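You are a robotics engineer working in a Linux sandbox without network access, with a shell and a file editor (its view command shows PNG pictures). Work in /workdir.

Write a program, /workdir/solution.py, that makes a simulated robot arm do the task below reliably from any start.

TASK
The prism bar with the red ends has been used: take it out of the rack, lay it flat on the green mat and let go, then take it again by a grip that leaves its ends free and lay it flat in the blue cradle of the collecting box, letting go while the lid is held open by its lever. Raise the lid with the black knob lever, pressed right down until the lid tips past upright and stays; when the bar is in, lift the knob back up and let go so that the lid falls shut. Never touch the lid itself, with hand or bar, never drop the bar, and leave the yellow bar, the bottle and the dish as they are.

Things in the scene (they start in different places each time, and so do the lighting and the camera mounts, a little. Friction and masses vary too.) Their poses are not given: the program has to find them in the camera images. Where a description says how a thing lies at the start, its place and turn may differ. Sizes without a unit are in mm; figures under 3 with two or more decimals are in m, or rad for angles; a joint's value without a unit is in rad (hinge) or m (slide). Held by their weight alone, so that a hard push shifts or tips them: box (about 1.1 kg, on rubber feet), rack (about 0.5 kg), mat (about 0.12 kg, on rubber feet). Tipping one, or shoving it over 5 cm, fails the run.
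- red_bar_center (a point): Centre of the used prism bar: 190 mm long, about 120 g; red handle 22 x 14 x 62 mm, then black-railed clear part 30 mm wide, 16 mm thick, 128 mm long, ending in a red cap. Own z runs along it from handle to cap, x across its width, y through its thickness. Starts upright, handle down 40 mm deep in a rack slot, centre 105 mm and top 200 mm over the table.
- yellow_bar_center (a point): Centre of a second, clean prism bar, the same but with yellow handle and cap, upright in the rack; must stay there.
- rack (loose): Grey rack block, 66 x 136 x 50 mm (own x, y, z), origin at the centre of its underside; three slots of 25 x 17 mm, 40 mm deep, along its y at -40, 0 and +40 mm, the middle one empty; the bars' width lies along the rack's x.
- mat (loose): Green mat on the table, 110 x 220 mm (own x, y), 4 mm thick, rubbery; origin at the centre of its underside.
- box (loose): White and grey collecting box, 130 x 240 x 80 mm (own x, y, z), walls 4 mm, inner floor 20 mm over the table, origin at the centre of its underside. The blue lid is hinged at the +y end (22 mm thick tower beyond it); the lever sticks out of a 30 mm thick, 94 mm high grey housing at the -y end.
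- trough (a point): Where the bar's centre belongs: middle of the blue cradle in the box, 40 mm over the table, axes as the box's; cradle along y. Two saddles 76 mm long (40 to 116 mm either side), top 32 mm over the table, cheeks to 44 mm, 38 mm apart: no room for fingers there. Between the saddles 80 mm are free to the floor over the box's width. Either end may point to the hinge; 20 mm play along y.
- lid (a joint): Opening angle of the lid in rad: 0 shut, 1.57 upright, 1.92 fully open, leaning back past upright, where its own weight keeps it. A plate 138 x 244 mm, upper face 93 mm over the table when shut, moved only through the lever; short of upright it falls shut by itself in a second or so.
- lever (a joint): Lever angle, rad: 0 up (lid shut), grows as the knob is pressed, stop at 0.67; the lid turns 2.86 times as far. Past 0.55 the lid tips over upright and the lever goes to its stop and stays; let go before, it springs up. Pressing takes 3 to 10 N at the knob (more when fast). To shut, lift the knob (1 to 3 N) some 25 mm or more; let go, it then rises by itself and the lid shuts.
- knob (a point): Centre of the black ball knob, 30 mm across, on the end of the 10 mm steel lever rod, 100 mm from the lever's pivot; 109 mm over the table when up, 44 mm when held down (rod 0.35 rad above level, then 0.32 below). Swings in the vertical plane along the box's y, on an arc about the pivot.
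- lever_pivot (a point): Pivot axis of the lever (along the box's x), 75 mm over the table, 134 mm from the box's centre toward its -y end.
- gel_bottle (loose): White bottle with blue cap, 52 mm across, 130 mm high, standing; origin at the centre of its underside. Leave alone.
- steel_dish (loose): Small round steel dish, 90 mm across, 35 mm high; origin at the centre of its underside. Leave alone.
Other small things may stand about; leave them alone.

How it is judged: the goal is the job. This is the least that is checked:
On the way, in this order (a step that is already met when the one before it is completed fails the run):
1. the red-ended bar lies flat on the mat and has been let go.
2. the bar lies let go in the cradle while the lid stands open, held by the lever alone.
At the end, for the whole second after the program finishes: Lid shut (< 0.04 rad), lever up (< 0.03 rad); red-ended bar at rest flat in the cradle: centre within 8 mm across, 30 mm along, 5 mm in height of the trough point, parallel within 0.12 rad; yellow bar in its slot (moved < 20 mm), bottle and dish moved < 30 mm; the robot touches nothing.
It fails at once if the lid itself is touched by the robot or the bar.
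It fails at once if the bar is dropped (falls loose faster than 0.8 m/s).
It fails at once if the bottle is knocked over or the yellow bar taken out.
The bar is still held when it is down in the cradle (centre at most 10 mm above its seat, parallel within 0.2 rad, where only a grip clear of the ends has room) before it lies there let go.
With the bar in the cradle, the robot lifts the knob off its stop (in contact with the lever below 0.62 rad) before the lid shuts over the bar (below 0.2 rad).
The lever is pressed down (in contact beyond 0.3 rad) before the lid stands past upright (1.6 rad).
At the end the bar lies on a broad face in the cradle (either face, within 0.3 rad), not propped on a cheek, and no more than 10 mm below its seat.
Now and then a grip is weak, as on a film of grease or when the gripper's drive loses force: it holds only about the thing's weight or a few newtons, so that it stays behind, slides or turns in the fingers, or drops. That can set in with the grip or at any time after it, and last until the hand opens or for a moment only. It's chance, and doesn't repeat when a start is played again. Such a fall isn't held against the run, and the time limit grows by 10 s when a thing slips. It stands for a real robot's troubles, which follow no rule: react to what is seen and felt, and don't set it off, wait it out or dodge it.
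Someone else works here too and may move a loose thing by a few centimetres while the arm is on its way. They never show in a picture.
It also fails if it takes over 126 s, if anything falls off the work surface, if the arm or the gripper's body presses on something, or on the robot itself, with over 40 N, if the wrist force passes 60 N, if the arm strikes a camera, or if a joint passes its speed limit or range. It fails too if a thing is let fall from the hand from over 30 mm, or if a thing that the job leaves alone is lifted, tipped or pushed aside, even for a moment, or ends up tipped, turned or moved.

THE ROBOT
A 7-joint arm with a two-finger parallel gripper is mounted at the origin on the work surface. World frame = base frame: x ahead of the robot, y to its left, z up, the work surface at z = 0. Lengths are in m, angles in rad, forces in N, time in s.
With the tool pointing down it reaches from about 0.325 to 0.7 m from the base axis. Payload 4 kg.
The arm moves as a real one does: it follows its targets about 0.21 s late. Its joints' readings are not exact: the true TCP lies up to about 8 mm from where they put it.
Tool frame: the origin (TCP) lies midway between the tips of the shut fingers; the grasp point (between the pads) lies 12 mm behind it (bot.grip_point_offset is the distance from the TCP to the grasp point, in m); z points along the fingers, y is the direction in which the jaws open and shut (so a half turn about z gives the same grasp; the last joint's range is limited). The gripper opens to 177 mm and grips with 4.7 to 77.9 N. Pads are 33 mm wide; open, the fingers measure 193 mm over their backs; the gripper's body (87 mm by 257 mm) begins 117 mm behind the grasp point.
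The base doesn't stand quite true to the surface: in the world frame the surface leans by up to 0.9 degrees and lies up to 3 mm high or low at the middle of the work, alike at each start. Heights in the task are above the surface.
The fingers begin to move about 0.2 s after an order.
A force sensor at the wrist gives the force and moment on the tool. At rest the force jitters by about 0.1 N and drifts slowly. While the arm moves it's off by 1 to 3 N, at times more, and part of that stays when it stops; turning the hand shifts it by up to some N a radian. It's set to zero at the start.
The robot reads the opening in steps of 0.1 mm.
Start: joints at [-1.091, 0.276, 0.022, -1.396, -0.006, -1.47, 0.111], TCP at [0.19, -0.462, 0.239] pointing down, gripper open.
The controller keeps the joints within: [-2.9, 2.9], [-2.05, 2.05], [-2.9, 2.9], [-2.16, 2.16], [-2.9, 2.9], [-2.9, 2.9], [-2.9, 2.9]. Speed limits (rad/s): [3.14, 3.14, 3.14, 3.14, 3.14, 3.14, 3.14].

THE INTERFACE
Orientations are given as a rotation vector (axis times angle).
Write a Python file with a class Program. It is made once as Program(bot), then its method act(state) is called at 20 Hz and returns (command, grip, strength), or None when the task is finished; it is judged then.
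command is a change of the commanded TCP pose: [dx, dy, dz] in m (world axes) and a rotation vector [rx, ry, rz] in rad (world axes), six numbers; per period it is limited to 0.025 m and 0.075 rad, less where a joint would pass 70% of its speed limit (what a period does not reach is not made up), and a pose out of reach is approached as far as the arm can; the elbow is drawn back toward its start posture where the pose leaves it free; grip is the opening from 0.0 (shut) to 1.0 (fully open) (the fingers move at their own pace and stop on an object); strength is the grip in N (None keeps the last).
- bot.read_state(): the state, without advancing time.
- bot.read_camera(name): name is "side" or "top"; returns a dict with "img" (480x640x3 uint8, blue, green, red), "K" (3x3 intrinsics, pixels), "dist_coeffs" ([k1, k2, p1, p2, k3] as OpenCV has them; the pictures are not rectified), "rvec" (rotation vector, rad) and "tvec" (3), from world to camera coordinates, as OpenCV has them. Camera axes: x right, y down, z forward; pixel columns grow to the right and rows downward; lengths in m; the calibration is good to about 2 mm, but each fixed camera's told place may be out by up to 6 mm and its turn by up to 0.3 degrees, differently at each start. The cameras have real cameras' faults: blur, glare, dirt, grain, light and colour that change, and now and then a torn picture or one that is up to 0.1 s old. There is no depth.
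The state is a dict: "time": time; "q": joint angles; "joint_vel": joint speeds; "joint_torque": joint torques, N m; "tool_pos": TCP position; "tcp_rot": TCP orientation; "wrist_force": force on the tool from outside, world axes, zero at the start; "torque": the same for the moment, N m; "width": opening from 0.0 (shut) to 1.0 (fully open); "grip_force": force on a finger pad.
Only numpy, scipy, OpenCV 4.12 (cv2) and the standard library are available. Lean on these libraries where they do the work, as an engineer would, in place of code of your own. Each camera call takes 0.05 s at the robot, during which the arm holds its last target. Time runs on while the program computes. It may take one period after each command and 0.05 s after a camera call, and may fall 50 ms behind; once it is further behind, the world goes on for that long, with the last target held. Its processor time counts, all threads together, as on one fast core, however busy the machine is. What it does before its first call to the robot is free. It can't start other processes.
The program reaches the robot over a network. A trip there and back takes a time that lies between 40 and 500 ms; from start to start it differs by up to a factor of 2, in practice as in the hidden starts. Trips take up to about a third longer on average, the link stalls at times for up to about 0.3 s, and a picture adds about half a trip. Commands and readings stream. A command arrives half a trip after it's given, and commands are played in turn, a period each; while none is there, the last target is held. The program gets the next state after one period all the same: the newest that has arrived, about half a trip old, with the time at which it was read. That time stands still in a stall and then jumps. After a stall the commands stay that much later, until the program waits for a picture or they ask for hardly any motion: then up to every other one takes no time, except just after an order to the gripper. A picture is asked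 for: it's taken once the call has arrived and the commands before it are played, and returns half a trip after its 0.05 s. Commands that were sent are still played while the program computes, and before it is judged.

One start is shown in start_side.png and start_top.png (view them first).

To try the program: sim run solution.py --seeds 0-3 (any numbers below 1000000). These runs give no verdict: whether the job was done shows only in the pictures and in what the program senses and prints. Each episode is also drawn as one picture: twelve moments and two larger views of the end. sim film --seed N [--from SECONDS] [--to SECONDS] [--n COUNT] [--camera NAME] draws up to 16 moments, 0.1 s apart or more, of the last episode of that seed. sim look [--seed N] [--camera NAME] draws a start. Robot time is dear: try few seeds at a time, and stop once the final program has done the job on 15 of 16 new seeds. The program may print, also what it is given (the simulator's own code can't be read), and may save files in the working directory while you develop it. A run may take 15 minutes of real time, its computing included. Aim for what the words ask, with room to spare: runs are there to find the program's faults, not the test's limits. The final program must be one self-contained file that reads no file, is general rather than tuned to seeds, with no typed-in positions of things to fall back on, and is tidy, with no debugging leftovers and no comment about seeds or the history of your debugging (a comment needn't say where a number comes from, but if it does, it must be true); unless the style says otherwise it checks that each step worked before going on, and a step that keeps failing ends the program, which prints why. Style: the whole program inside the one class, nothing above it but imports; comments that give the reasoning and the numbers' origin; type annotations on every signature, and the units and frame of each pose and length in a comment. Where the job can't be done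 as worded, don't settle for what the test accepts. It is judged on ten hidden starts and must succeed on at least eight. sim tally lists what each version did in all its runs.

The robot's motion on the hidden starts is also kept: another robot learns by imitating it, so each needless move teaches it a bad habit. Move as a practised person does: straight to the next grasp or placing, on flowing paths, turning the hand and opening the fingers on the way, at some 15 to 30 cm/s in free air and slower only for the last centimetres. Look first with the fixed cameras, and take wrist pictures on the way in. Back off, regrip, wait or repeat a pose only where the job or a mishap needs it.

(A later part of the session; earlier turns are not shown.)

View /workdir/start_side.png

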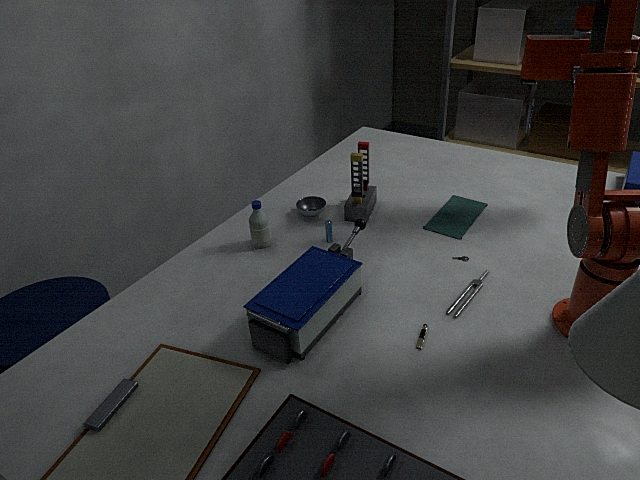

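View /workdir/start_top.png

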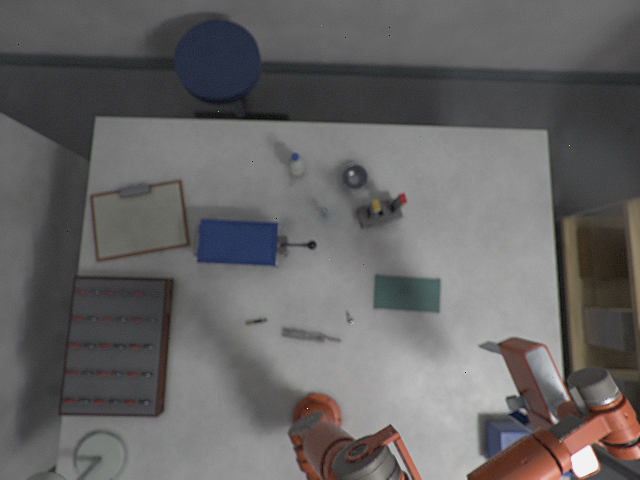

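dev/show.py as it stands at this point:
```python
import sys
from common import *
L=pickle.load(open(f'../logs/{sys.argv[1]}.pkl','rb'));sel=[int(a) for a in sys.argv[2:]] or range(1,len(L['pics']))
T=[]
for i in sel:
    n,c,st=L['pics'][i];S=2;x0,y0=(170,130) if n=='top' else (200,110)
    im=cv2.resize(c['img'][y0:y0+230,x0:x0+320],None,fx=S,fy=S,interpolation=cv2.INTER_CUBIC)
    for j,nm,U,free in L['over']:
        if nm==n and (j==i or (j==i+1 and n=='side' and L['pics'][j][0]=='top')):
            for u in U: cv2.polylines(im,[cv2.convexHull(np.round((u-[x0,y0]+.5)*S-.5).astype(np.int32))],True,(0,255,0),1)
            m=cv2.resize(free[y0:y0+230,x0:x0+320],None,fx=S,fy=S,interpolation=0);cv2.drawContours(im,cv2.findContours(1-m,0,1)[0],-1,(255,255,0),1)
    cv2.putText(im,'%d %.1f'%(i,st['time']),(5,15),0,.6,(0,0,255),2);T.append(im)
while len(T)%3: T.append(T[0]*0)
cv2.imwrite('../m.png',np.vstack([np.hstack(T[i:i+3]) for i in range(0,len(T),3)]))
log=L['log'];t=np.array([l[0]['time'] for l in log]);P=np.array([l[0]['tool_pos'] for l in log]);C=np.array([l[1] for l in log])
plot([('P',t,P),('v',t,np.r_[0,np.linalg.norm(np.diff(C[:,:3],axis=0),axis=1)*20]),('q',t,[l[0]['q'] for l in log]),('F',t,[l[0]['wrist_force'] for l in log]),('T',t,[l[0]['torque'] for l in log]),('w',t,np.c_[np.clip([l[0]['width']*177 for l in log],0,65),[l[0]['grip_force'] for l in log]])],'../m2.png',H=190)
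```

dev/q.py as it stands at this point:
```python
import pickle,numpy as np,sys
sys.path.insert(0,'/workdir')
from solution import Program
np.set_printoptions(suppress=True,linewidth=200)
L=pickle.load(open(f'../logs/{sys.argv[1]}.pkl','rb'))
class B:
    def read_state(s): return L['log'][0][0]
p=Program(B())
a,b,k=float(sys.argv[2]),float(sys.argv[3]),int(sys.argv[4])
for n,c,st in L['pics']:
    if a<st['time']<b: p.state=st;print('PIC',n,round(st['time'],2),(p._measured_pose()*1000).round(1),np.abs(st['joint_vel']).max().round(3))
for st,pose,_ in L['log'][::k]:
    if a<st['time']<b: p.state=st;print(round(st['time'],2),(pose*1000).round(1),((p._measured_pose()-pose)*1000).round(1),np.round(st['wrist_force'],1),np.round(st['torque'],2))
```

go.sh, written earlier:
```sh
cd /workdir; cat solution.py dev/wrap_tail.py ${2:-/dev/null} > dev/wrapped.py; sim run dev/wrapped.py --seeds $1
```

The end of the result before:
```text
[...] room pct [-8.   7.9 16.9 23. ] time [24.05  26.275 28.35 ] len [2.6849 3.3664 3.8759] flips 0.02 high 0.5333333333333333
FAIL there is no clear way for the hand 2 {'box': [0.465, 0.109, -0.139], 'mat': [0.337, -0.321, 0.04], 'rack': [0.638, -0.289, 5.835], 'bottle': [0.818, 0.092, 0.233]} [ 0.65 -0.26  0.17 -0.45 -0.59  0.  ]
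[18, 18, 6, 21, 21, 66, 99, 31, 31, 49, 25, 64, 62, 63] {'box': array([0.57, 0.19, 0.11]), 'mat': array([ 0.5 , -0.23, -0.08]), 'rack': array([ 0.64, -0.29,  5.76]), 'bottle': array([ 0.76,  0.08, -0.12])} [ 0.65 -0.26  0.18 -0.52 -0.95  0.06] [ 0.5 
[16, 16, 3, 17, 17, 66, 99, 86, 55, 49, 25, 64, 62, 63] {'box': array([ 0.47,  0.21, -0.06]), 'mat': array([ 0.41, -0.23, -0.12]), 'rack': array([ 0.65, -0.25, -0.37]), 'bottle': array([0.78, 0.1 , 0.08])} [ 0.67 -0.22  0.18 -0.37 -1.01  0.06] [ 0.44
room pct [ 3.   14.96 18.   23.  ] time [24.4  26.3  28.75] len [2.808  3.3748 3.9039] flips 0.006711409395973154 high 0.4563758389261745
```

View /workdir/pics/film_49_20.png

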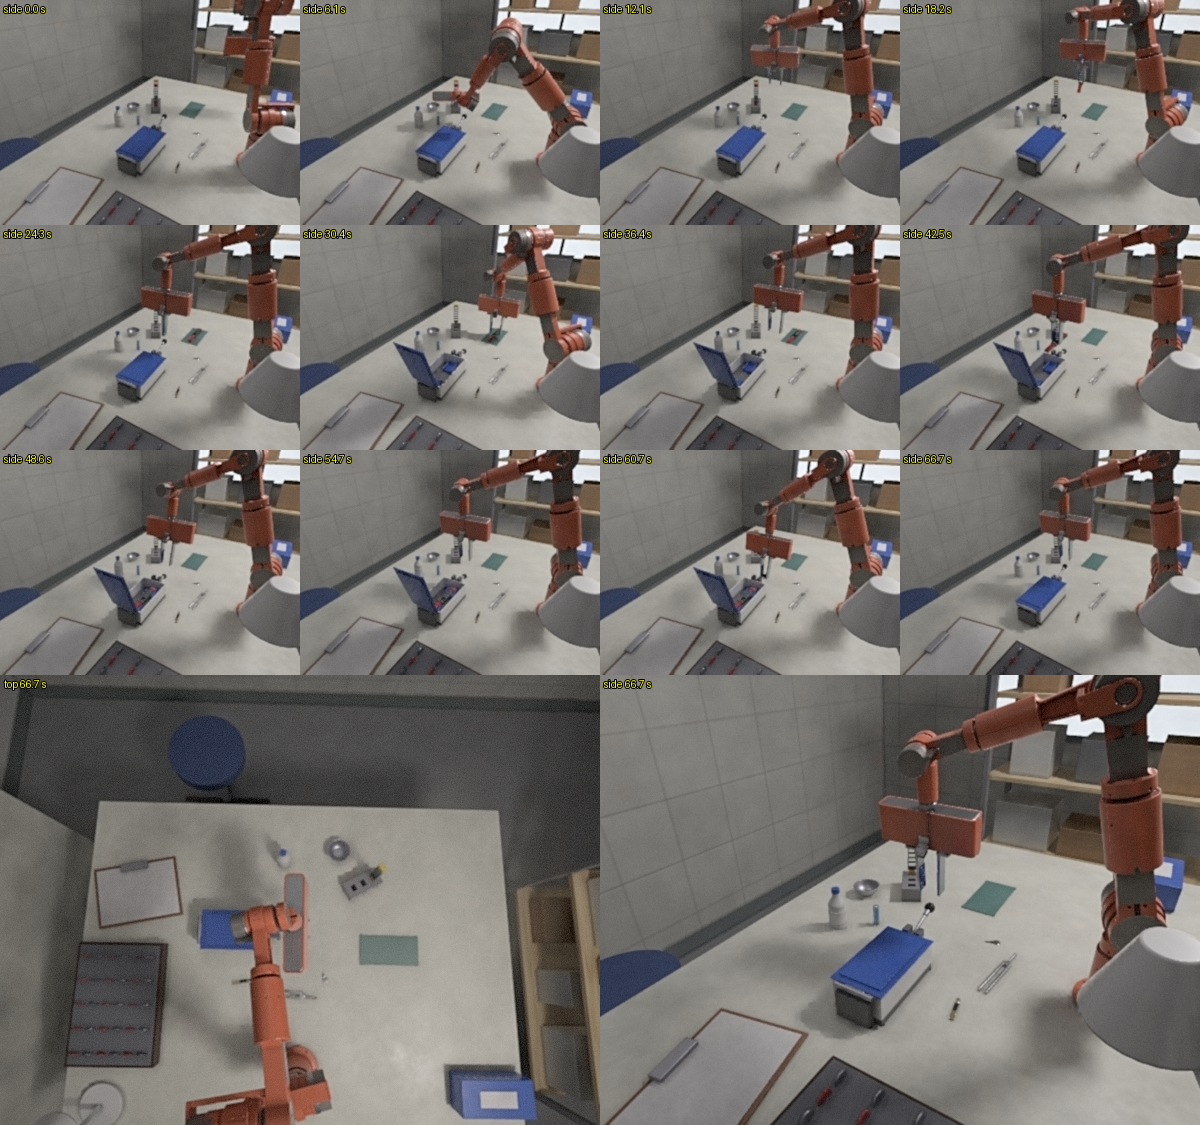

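```bash
cd /workdir/dev && (echo "MODES={1:('open',lambda s:s.state['time']>s.tg+2.3,.35)}"; cat inj_base.py) > injC.py
(echo "MODES={2:('open',lambda s:s.state['time']>s.tg+1.0,.35)}"; cat inj_base.py) > injD.py
bash go.sh 23 dev/injC.py; bash go.sh 5 dev/injD.py
```

```text
seed 23: ran (63.35 s, 1.27 s of it while the program computed)
  peaks (forces smoothed over 0.04 s; joint_speed as a share of its limit): {'wrist_N': 11.85, 'joint_speed': 0.66}; upsets: ['mat was moved 27 mm at 4.4 s']
  printed:
           plan 0.01
    9.2 s, lay on mat: the bar slipped out of the fingers
    INJECT open 9.7 [ 0.59  -0.326  0.255 -0.153 -0.508  0.06 ]
             3.8 _lay_on_mat n=[165] err[ 1.  -0.3  1.6] | rack [-1  3  0] s0.52 a0.91 | plan 0.16
            11.2 _lay_on_mat n=[152] err[0. 0. 0.] | rack [-1  0  0] s1.00 a0.99 | mat [19 19 -1] s1.00 a0.99 | box [-2  3  1] s1.00 a1.00 | rack [0 0 0] s1.00 a0.68 | plan 0.00
            12.8 _lay_on_mat n=[150] err[-1.5 -0.9  0. ] | rack [0 0 0] s1.00 a0.68 | plan 0.24
    The bar has slid -4 mm and swung 0.42 rad.
            21.2 _lay_on_mat n=[130] err[ 8.  -4.9 -2.5] | rack [0 0 0] s1.00 a1.00 | mat [1 0 1] s0.79 a0.82 | hold [ 0.92   1.    -0.004  0.423  0.   ] s0.82 a0.46 | put F[-0.1  0.2  0.4]->[-2.4  0.7  5.2] | plan 0.10
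            29.9 _open_lid n=[94] err[0. 0. 0.] | rack [0 0 0] s1.00 a0.98 | box [0 1 0] s0.89 a1.00 | mat [ 8 -2  2] s0.51 a0.64 | bar [ 13 -12   0] s0.34 a0.87 | plan 0.01
            33.9 _lay_in_cradle n=[127] err[ 0.4  0.4 -0.6] | rack [0 0 0] s1.00 a0.99 | box [ 2 -2  7] s0.98 a0.99 | bar [0 1 0] s0.33 a0.81 | plan 0.07
            38.4 _lay_in_cradle n=[122] err[ 0.7 -0.8  0.2] | rack [0 0 0] s1.00 a1.00 | box [ 0 -1 -2] s0.39 a0.92 | hold [-0.2    1.    -0.001  0.002  0.   ] s0.31 a0.92 | put F[-0.2 -0.3 -0.4]->[-0.   0.   1.6] | plan 0.03
            44.6 _shut_lid n=[87] err[-0.7 -0.3 -0.8] | rack [0 0 0] s0.00 a0.00 | box [0 0 2] s1.00 a0.95 | bar [ 0 -2  1] s1.00 a0.99 | INCRADLE [-0.2 -1.7 -0.9]
            51.2 _shut_lid n=[91] err[-0.5  0.1 -1.4] | rack [0 0 0] s0.15 a0.94 shut False
            52.0 _shut_lid n=[91] err[-0.3 -0.1 -0.7] | rack [-22  48   0] s0.20 a0.91 shut False
    52.0 s, shut lid: the lid did not fall shut
            53.3 _shut_lid n=[145] err[ 0.2 -0.   0.2] | rack [ 22 -47   0] s1.00 a1.00 | mat [0 0 2] s0.58 a0.97 | box [0 0 0] s0.86 a0.51 | box [-2  1  0] s0.72 a0.99 shut False
           plan 0.01
            57.8 _shut_lid n=[168] err[ 0.3  0.4 -1.1] | rack [0 0 0] s1.00 a1.00 | mat [-1  0  5] s1.00 a0.97 | box [-1  0  2] s1.00 a1.00 shut False
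    58.3 s, shut lid: the bar or the box is not to be seen
            59.5 _shut_lid n=[166] err[-0.   0.2 -0.2] | rack [0 0 0] s1.00 a1.00 | mat [0 0 1] s1.00 a0.98 | box [0 0 0] s1.00 a1.00 shut False
           plan 0.00
            61.3 _shut_lid n=[167] err[-0.   0.2 -0.2] | rack [0 0 0] s1.00 a1.00 | mat [0 0 1] s1.00 a0.98 | box [0 0 0] s1.00 a1.00 shut False
    61.9 s, shut lid: the bar or the box is not to be seen
    Giving up: 'shut lid' failed 3 times.
    /workdir/logs/17218.pkl
seed 23 drawn, picture: /workdir/pics/film_51_23.png
1 run
seed 5: ran (39.96 s, 0.88 s of it while the program computed)
  peaks (forces smoothed over 0.04 s; joint_speed as a share of its limit): {'wrist_N': 8.18, 'joint_speed': 0.63}
  printed:
           plan 0.05
             4.1 _lay_on_mat n=[117] err[-0.3 -0.5  0.4] | rack [-1 -1  0] s1.00 a0.96 | plan 0.01
            10.2 _lay_on_mat n=[133] err[0.9 1.1 0.3] | rack [2 0 0] s1.00 a0.91 | mat [ 0 -4  1] s0.85 a0.82 | hold [-0.5   -1.    -0.002  0.003 -0.001] s0.65 a0.89 | put F[-0.7 -0.6 -0.2]->[-0.3 -0.1  1.7] | plan 0.05
            15.7 _open_lid n=[118] err[ 0.9 -1.   0.5] | rack [0 0 0] s1.00 a0.88 | box [-1 -1  1] s0.67 a0.99 | mat [0 0 1] s1.00 a0.73 | bar [ 0 -1 -3] s1.00 a0.91 | plan 0.02
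    INJECT open 24.1 [ 0.425 -0.294  0.163 -0.095 -0.4    0.   ]
    25.5 s, lay in cradle: the bar slipped out of the fingers
            21.0 _lay_in_cradle n=[117] err[ 0.5 -0.3  0.8] | rack [0 0 0] s1.00 a0.96 | box [1 1 3] s1.00 a0.94 | bar [ 0  0 -3] s0.66 a0.95 | plan 0.11
            27.7 _lay_in_cradle n=[109] err[0.1 0.1 0.1] | rack [0 0 0] s1.00 a0.95 | mat [0 1 1] s1.00 a0.89 | box [0 0 1] s1.00 a0.94 | bar [0 0 0] s0.69 a0.24 | plan 0.00
    31.5 s, lay in cradle: the bar or the box is not to be seen
            31.5 _lay_in_cradle n=[153] err[-0.3  1.1  0.2] | rack [0 0 0] s1.00 a0.95 | mat [0 0 1] s1.00 a0.89 | box [0 0 0] s1.00 a0.93 | bar [0 0 0] s1.00 a0.37
            33.0 _lay_in_cradle n=[160] err[ 0.7 -0.9 -0.3] | rack [0 0 0] s1.00 a0.94 | mat [0 0 1] s1.00 a0.90 | box [1 0 0] s1.00 a0.93 | bar [0 0 0] s1.00 a0.34 | plan 0.00
    38.1 s, lay in cradle: the jaws shut to 16 mm instead of 30
    Giving up: 'lay in cradle' failed 3 times.
    /workdir/logs/4953.pkl
seed 5 drawn, picture: /workdir/pics/film_52_5.png
1 run
```

View /workdir/pics/film_51_23.png

View /workdir/pics/film_52_5.png

```bash
cd /workdir/dev && export OPENBLAS_NUM_THREADS=1; python3 show.py 17218 1 2 3 4 5 6 10 11 13; python3 q.py 17218 5 22 8
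```

View /workdir/m.png

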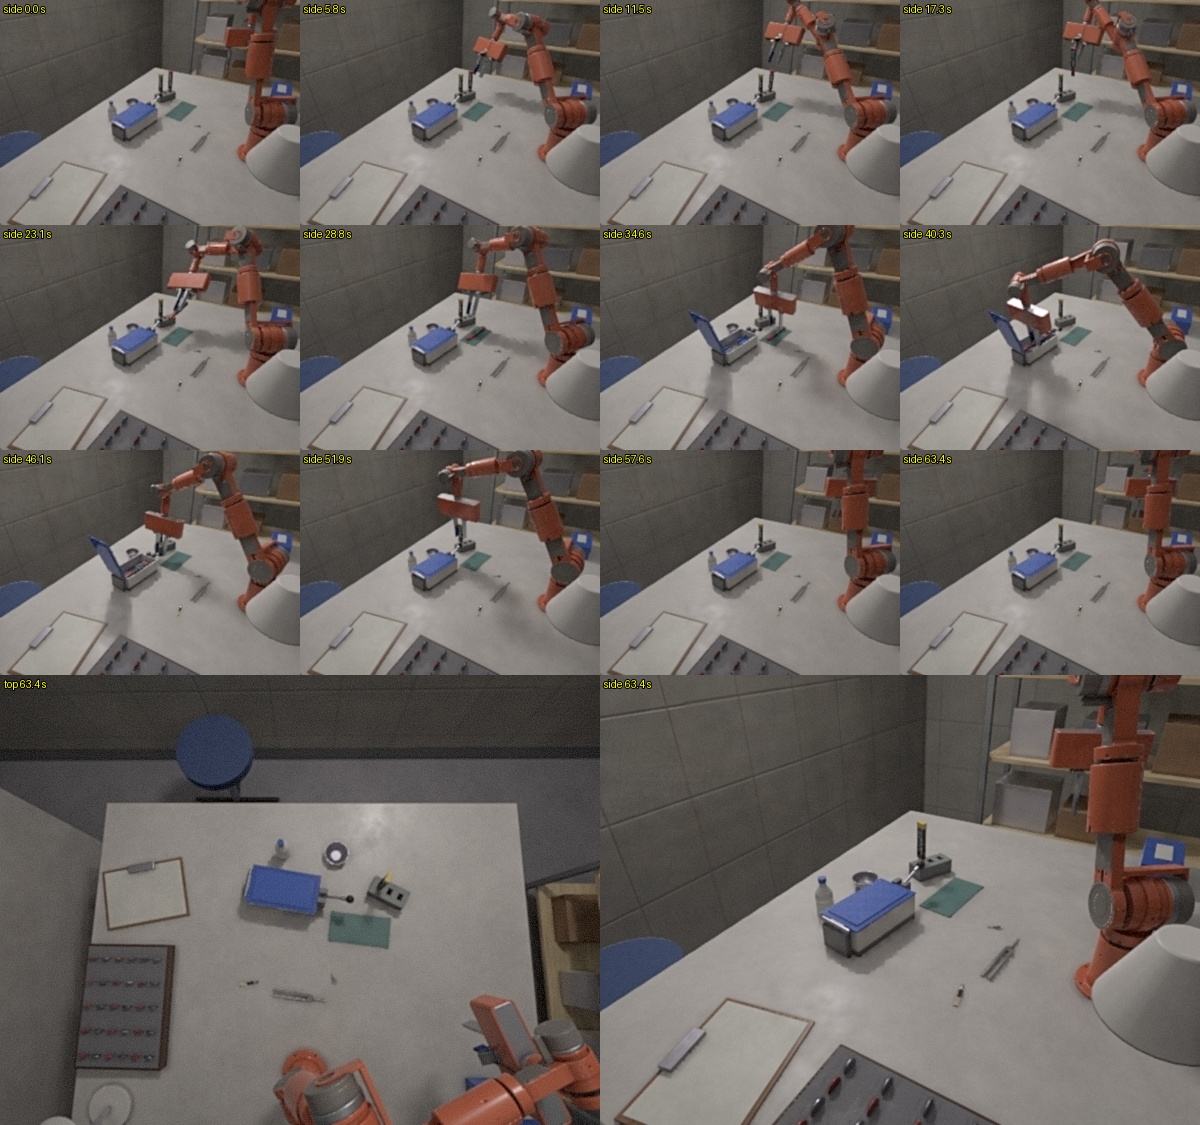

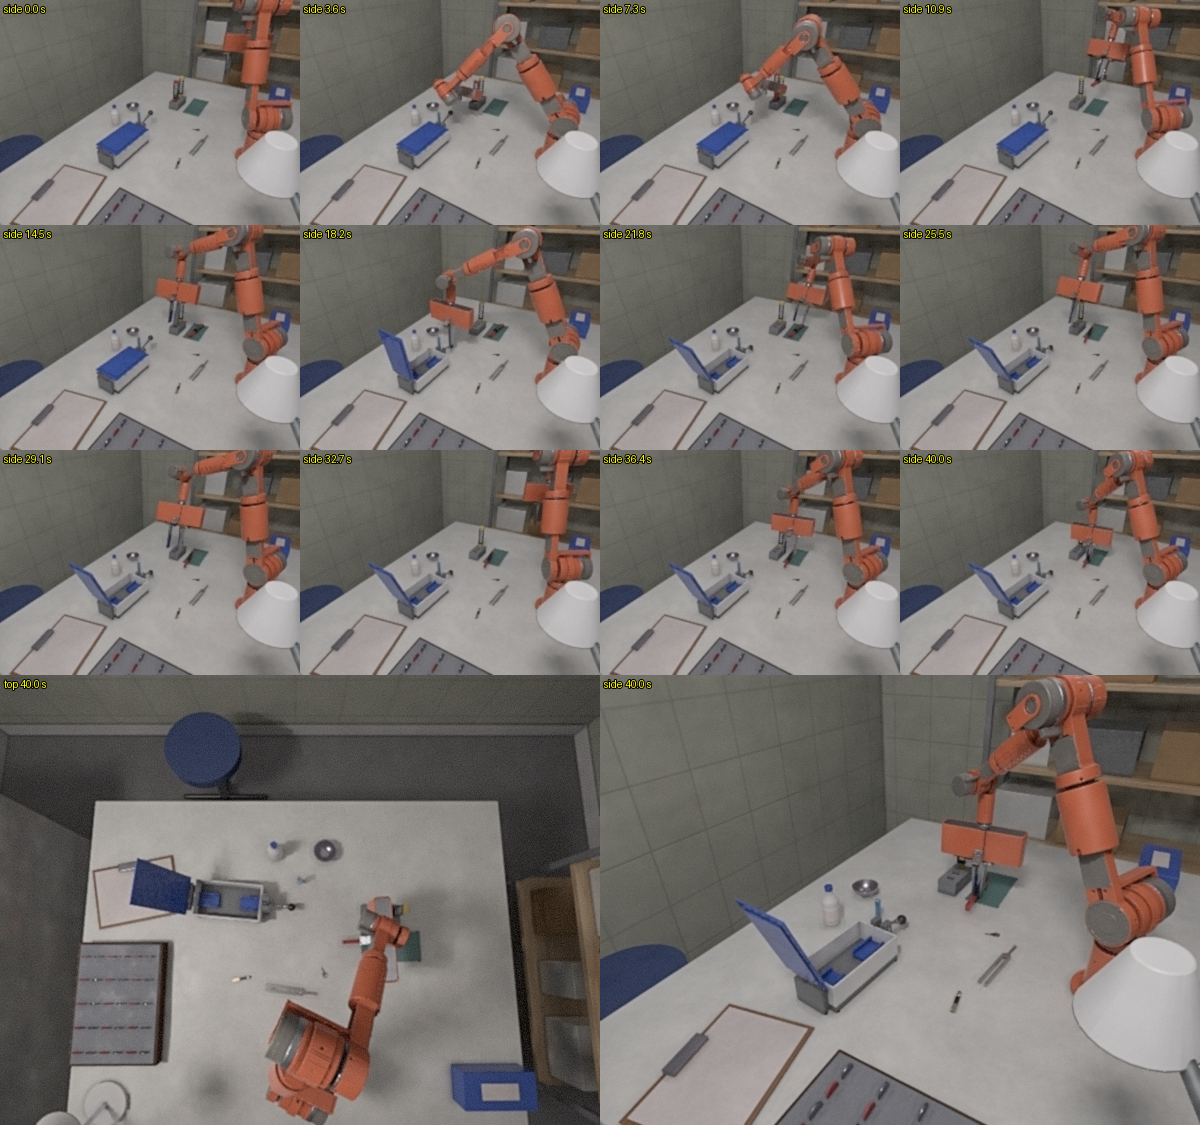

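```text
PIC top 11.18 [ 594.3 -329.2  254.4 -232.5 -544.5   60.1] 0.003
PIC top 12.78 [ 585.4 -371.2  142.3 -472.3 -649.7   60.1] 0.157
PIC top 21.16 [ 492.9 -184.   202.5 2799.7  819.4   29.7] 0.107
PIC side 21.65 [ 492.8 -184.1  202.6 2798.8  819.3   29.7] 0.009
5.15 [ 588.9 -368.2  162.1 -470.4 -500.9   60. ] [ 17.5  35.7  27.5   2.1 580.3   0.1] [-1.  -2.7  0.3] [ 0.08 -0.01 -0.1 ]
5.55 [ 590.2 -365.4  134.9 -470.4 -650.8   60. ] [  2.6  10.5  34.1   7.4 341.8   0.1] [-0.8 -2.6  0.4] [-0.28  0.17 -0.08]
5.95 [ 601.4 -343.2  102.3 -470.4 -650.8   60. ] [-20.5 -35.6  43.9  -5.2  49.3   0.1] [-2.8 -3.3 -0.6] [-0.66  0.42 -0.06]
6.35 [ 604.1 -337.9   94.5 -470.4 -650.8   60. ] [ -5.6 -12.6  18.7   5.1   2.2   0.1] [ 0.4 -3.3 -1.1] [-0.63  0.36 -0.1 ]
6.75 [ 604.1 -337.9   95.1 -470.4 -650.8    0. ] [-0.2 -1.7  1.9  1.6  0.7 60.1] [-0.7 -2.6 -0.4] [-0.61  0.35 -0.1 ]
7.06 [ 604.1 -337.9   95.1 -470.4 -650.8    0. ] [ 0.1 -0.3 -0.2  0.1  0.3 43.1] [-0.6 -2.7 -0.4] [-0.6   0.35 -0.09]
7.62 [ 604.1 -337.9  105.5 -470.4 -650.8    0. ] [ -0.1   0.1 -11.   -3.   -0.1  29.9] [-0.7 -2.7  0.4] [-0.54  0.36 -0.06]
8.0 [ 604.1 -337.9  165.8 -470.4 -650.8    0. ] [  0.    0.3 -71.2  -2.8  -0.4  29.9] [-0.  -3.1 -0.5] [-0.72  0.35 -0.12]
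8.41 [ 604.1 -337.9  228.6 -470.4 -650.8    0. ] [  0.4   0.4 -90.7  -3.8  -0.8  29.9] [-0.8 -2.6 -0.6] [-0.63  0.44 -0.06]
8.82 [ 598.4 -332.6  257.8 -331.5 -588.3    0. ] [   6.6   -4.9  -56.5 -139.9  -62.8   29.8] [-1.1 -2.6 -1.2] [-0.64  0.38 -0.08]
9.22 [ 590.4 -326.3  255.  -152.9 -508.    60. ] [  10.8  -12.3    3.6 -269.9 -117.6  -59.5] [-0.5 -2.8  0.9] [-0.6   0.33 -0.08]
9.59 [ 590.4 -326.3  255.  -152.9 -508.    60. ] [   7.1   -1.4    4.7 -106.5  -49.2  -59.5] [-0.4 -2.1 -0.7] [-0.6   0.22 -0.07]
9.99 [ 590.4 -326.3  255.  -152.9 -508.    60. ] [  4.   -2.    1.7 -78.5 -37.6 -18.3] [-0.3 -1.7 -0.7] [-0.57  0.19 -0.06]
10.41 [ 590.4 -326.3  255.  -152.9 -508.    60. ] [  3.8  -2.8  -0.5 -80.1 -37.   -0.1] [-0.1 -1.6 -0.2] [-0.58  0.17 -0.06]
11.44 [ 593.6 -333.   242.7 -254.5 -554.3   60. ] [ 0.8  3.8 11.8 22.   9.7  0.1] [-0.1 -2.  -0. ] [-0.57  0.17 -0.07]
11.88 [ 587.4 -367.5  147.8 -454.6 -643.6   60. ] [  7.4  38.9 104.  221.8  95.5   0.1] [-0.  -1.9  0.4] [-0.54  0.17 -0.05]
12.28 [ 586.9 -370.3  142.2 -470.8 -650.8   60. ] [  5.   15.3  38.5 100.2  43.    0.1] [ 0.1 -1.7  0.4] [-0.62  0.26 -0.09]
13.29 [ 593.6 -357.4  123.1 -470.6 -650.8   60. ] [ -6.6 -11.7  18.9   1.2   0.5   0.1] [-0.6 -2.7 -0. ] [-0.61  0.35 -0.08]
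13.69 [ 601.9 -341.2   99.3 -470.4 -650.8   60. ] [-13.5 -29.   37.2  -4.9   1.3   0.1] [-0.6 -3.5 -1. ] [-0.61  0.38 -0.09]
14.08 [ 603.6 -337.9   95.1 -470.4 -650.8    0. ] [-2.6 -6.  10.9  3.4 -0.5 60.1] [-0.8 -2.3 -0.9] [-0.62  0.35 -0.09]
14.49 [ 603.6 -337.9   95.1 -470.4 -650.8    0. ] [-0.2 -0.6  0.4  0.1 -0.2 60.1] [-0.5 -2.6 -0.3] [-0.61  0.34 -0.09]
15.01 [ 603.6 -337.9   95.9 -470.4 -650.8    0. ] [ 0.1  0.5 -1.3 -1.2 -0.3 29.7] [ 0.  -2.2 -1.8] [-0.65  0.38 -0.08]
15.39 [ 603.6 -337.9  142.2 -470.4 -650.8    0. ] [  0.1   0.4 -46.9  -0.   -0.5  29.7] [ 0.  -1.6 -1.7] [-0.58  0.33 -0.09]
15.8 [ 603.6 -337.9  205.  -470.4 -650.8    0. ] [ -0.3  -0.7 -87.4  -0.2   0.9  29.7] [-1.5 -2.  -1.7] [-0.83  0.47 -0.09]
16.2 [ 602.2 -336.1  256.8 -430.6 -632.9    0. ] [  0.9  -3.  -79.4 -42.1 -15.7  29.7] [-0.6 -1.9 -2.2] [-0.82  0.47 -0.08]
16.59 [ 587.9 -323.9  254.3 -107.7 -487.6    0. ] [  15.3  -14.3  -13.1 -354.7 -159.1   29.7] [-0.8 -2.4 -1.4] [-0.75  0.43 -0.09]
16.98 [ 567.1 -313.8  248.6  255.1 -324.4    0. ] [  32.8  -14.8   14.4 -544.2 -246.9   29.7] [ 0.5  0.4 -0.6] [-0.49  0.2  -0.05]
17.4 [ 544.5 -305.   242.9  617.8 -161.2    0. ] [  39.2  -18.1    8.8 -688.4 -318.9   29.7] [ 0.7 -1.3  0.9] [-0.59  0.11 -0.04]
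17.79 [ 524.4 -294.3  237.1  980.6    2.     0. ] [  40.7  -19.3    9.6 -684.3 -324.6   29.7] [ 0.5  0.6 -1.3] [-0.49 -0.08 -0.01]
18.18 [ 510.  -279.3  231.4 1343.4  165.2    0. ] [  34.1  -23.5   10.5 -680.3 -330.8   29.7] [ 0.2  0.9 -1.6] [-0.27 -0.07  0.04]
18.6 [ 502.1 -259.5  225.7 1706.1  328.4    0. ] [  22.6  -29.3   10.4 -664.1 -327.3   29.7] [-0.3  1.7 -1.1] [-0.13  0.01  0.08]
19.01 [ 498.9 -236.2  220.  2068.9  491.6    0. ] [  13.8  -33.6    9.4 -658.1 -328.3   29.7] [-2.6  2.5 -0.7] [-0.12  0.24  0.11]
19.38 [ 496.7 -212.1  214.3 2431.7  654.8    0. ] [  11.4  -37.6    9.2 -694.4 -343.9   29.7] [-3.4  3.2 -1.6] [-0.27  0.38  0.12]
19.8 [ 491.2 -190.5  208.6 2794.4  818.     0. ] [  13.3  -36.3    7.9 -683.8 -340.    29.7] [-5.7  2.2 -0.9] [-0.53  0.43  0.12]
20.19 [ 484.9 -179.3  205.  3018.3  918.7    0. ] [  16.5  -26.2    7.5 -574.  -278.9   29.7] [-8.   1.7  0.6] [-0.78  0.31  0.08]
20.58 [ 484.8 -179.2  205.  3021.2  920.     0. ] [  11.3   -9.5    3.1 -281.  -136.6   29.7] [-6.8  0.7 -0.5] [-1.06  0.07  0.01]
```

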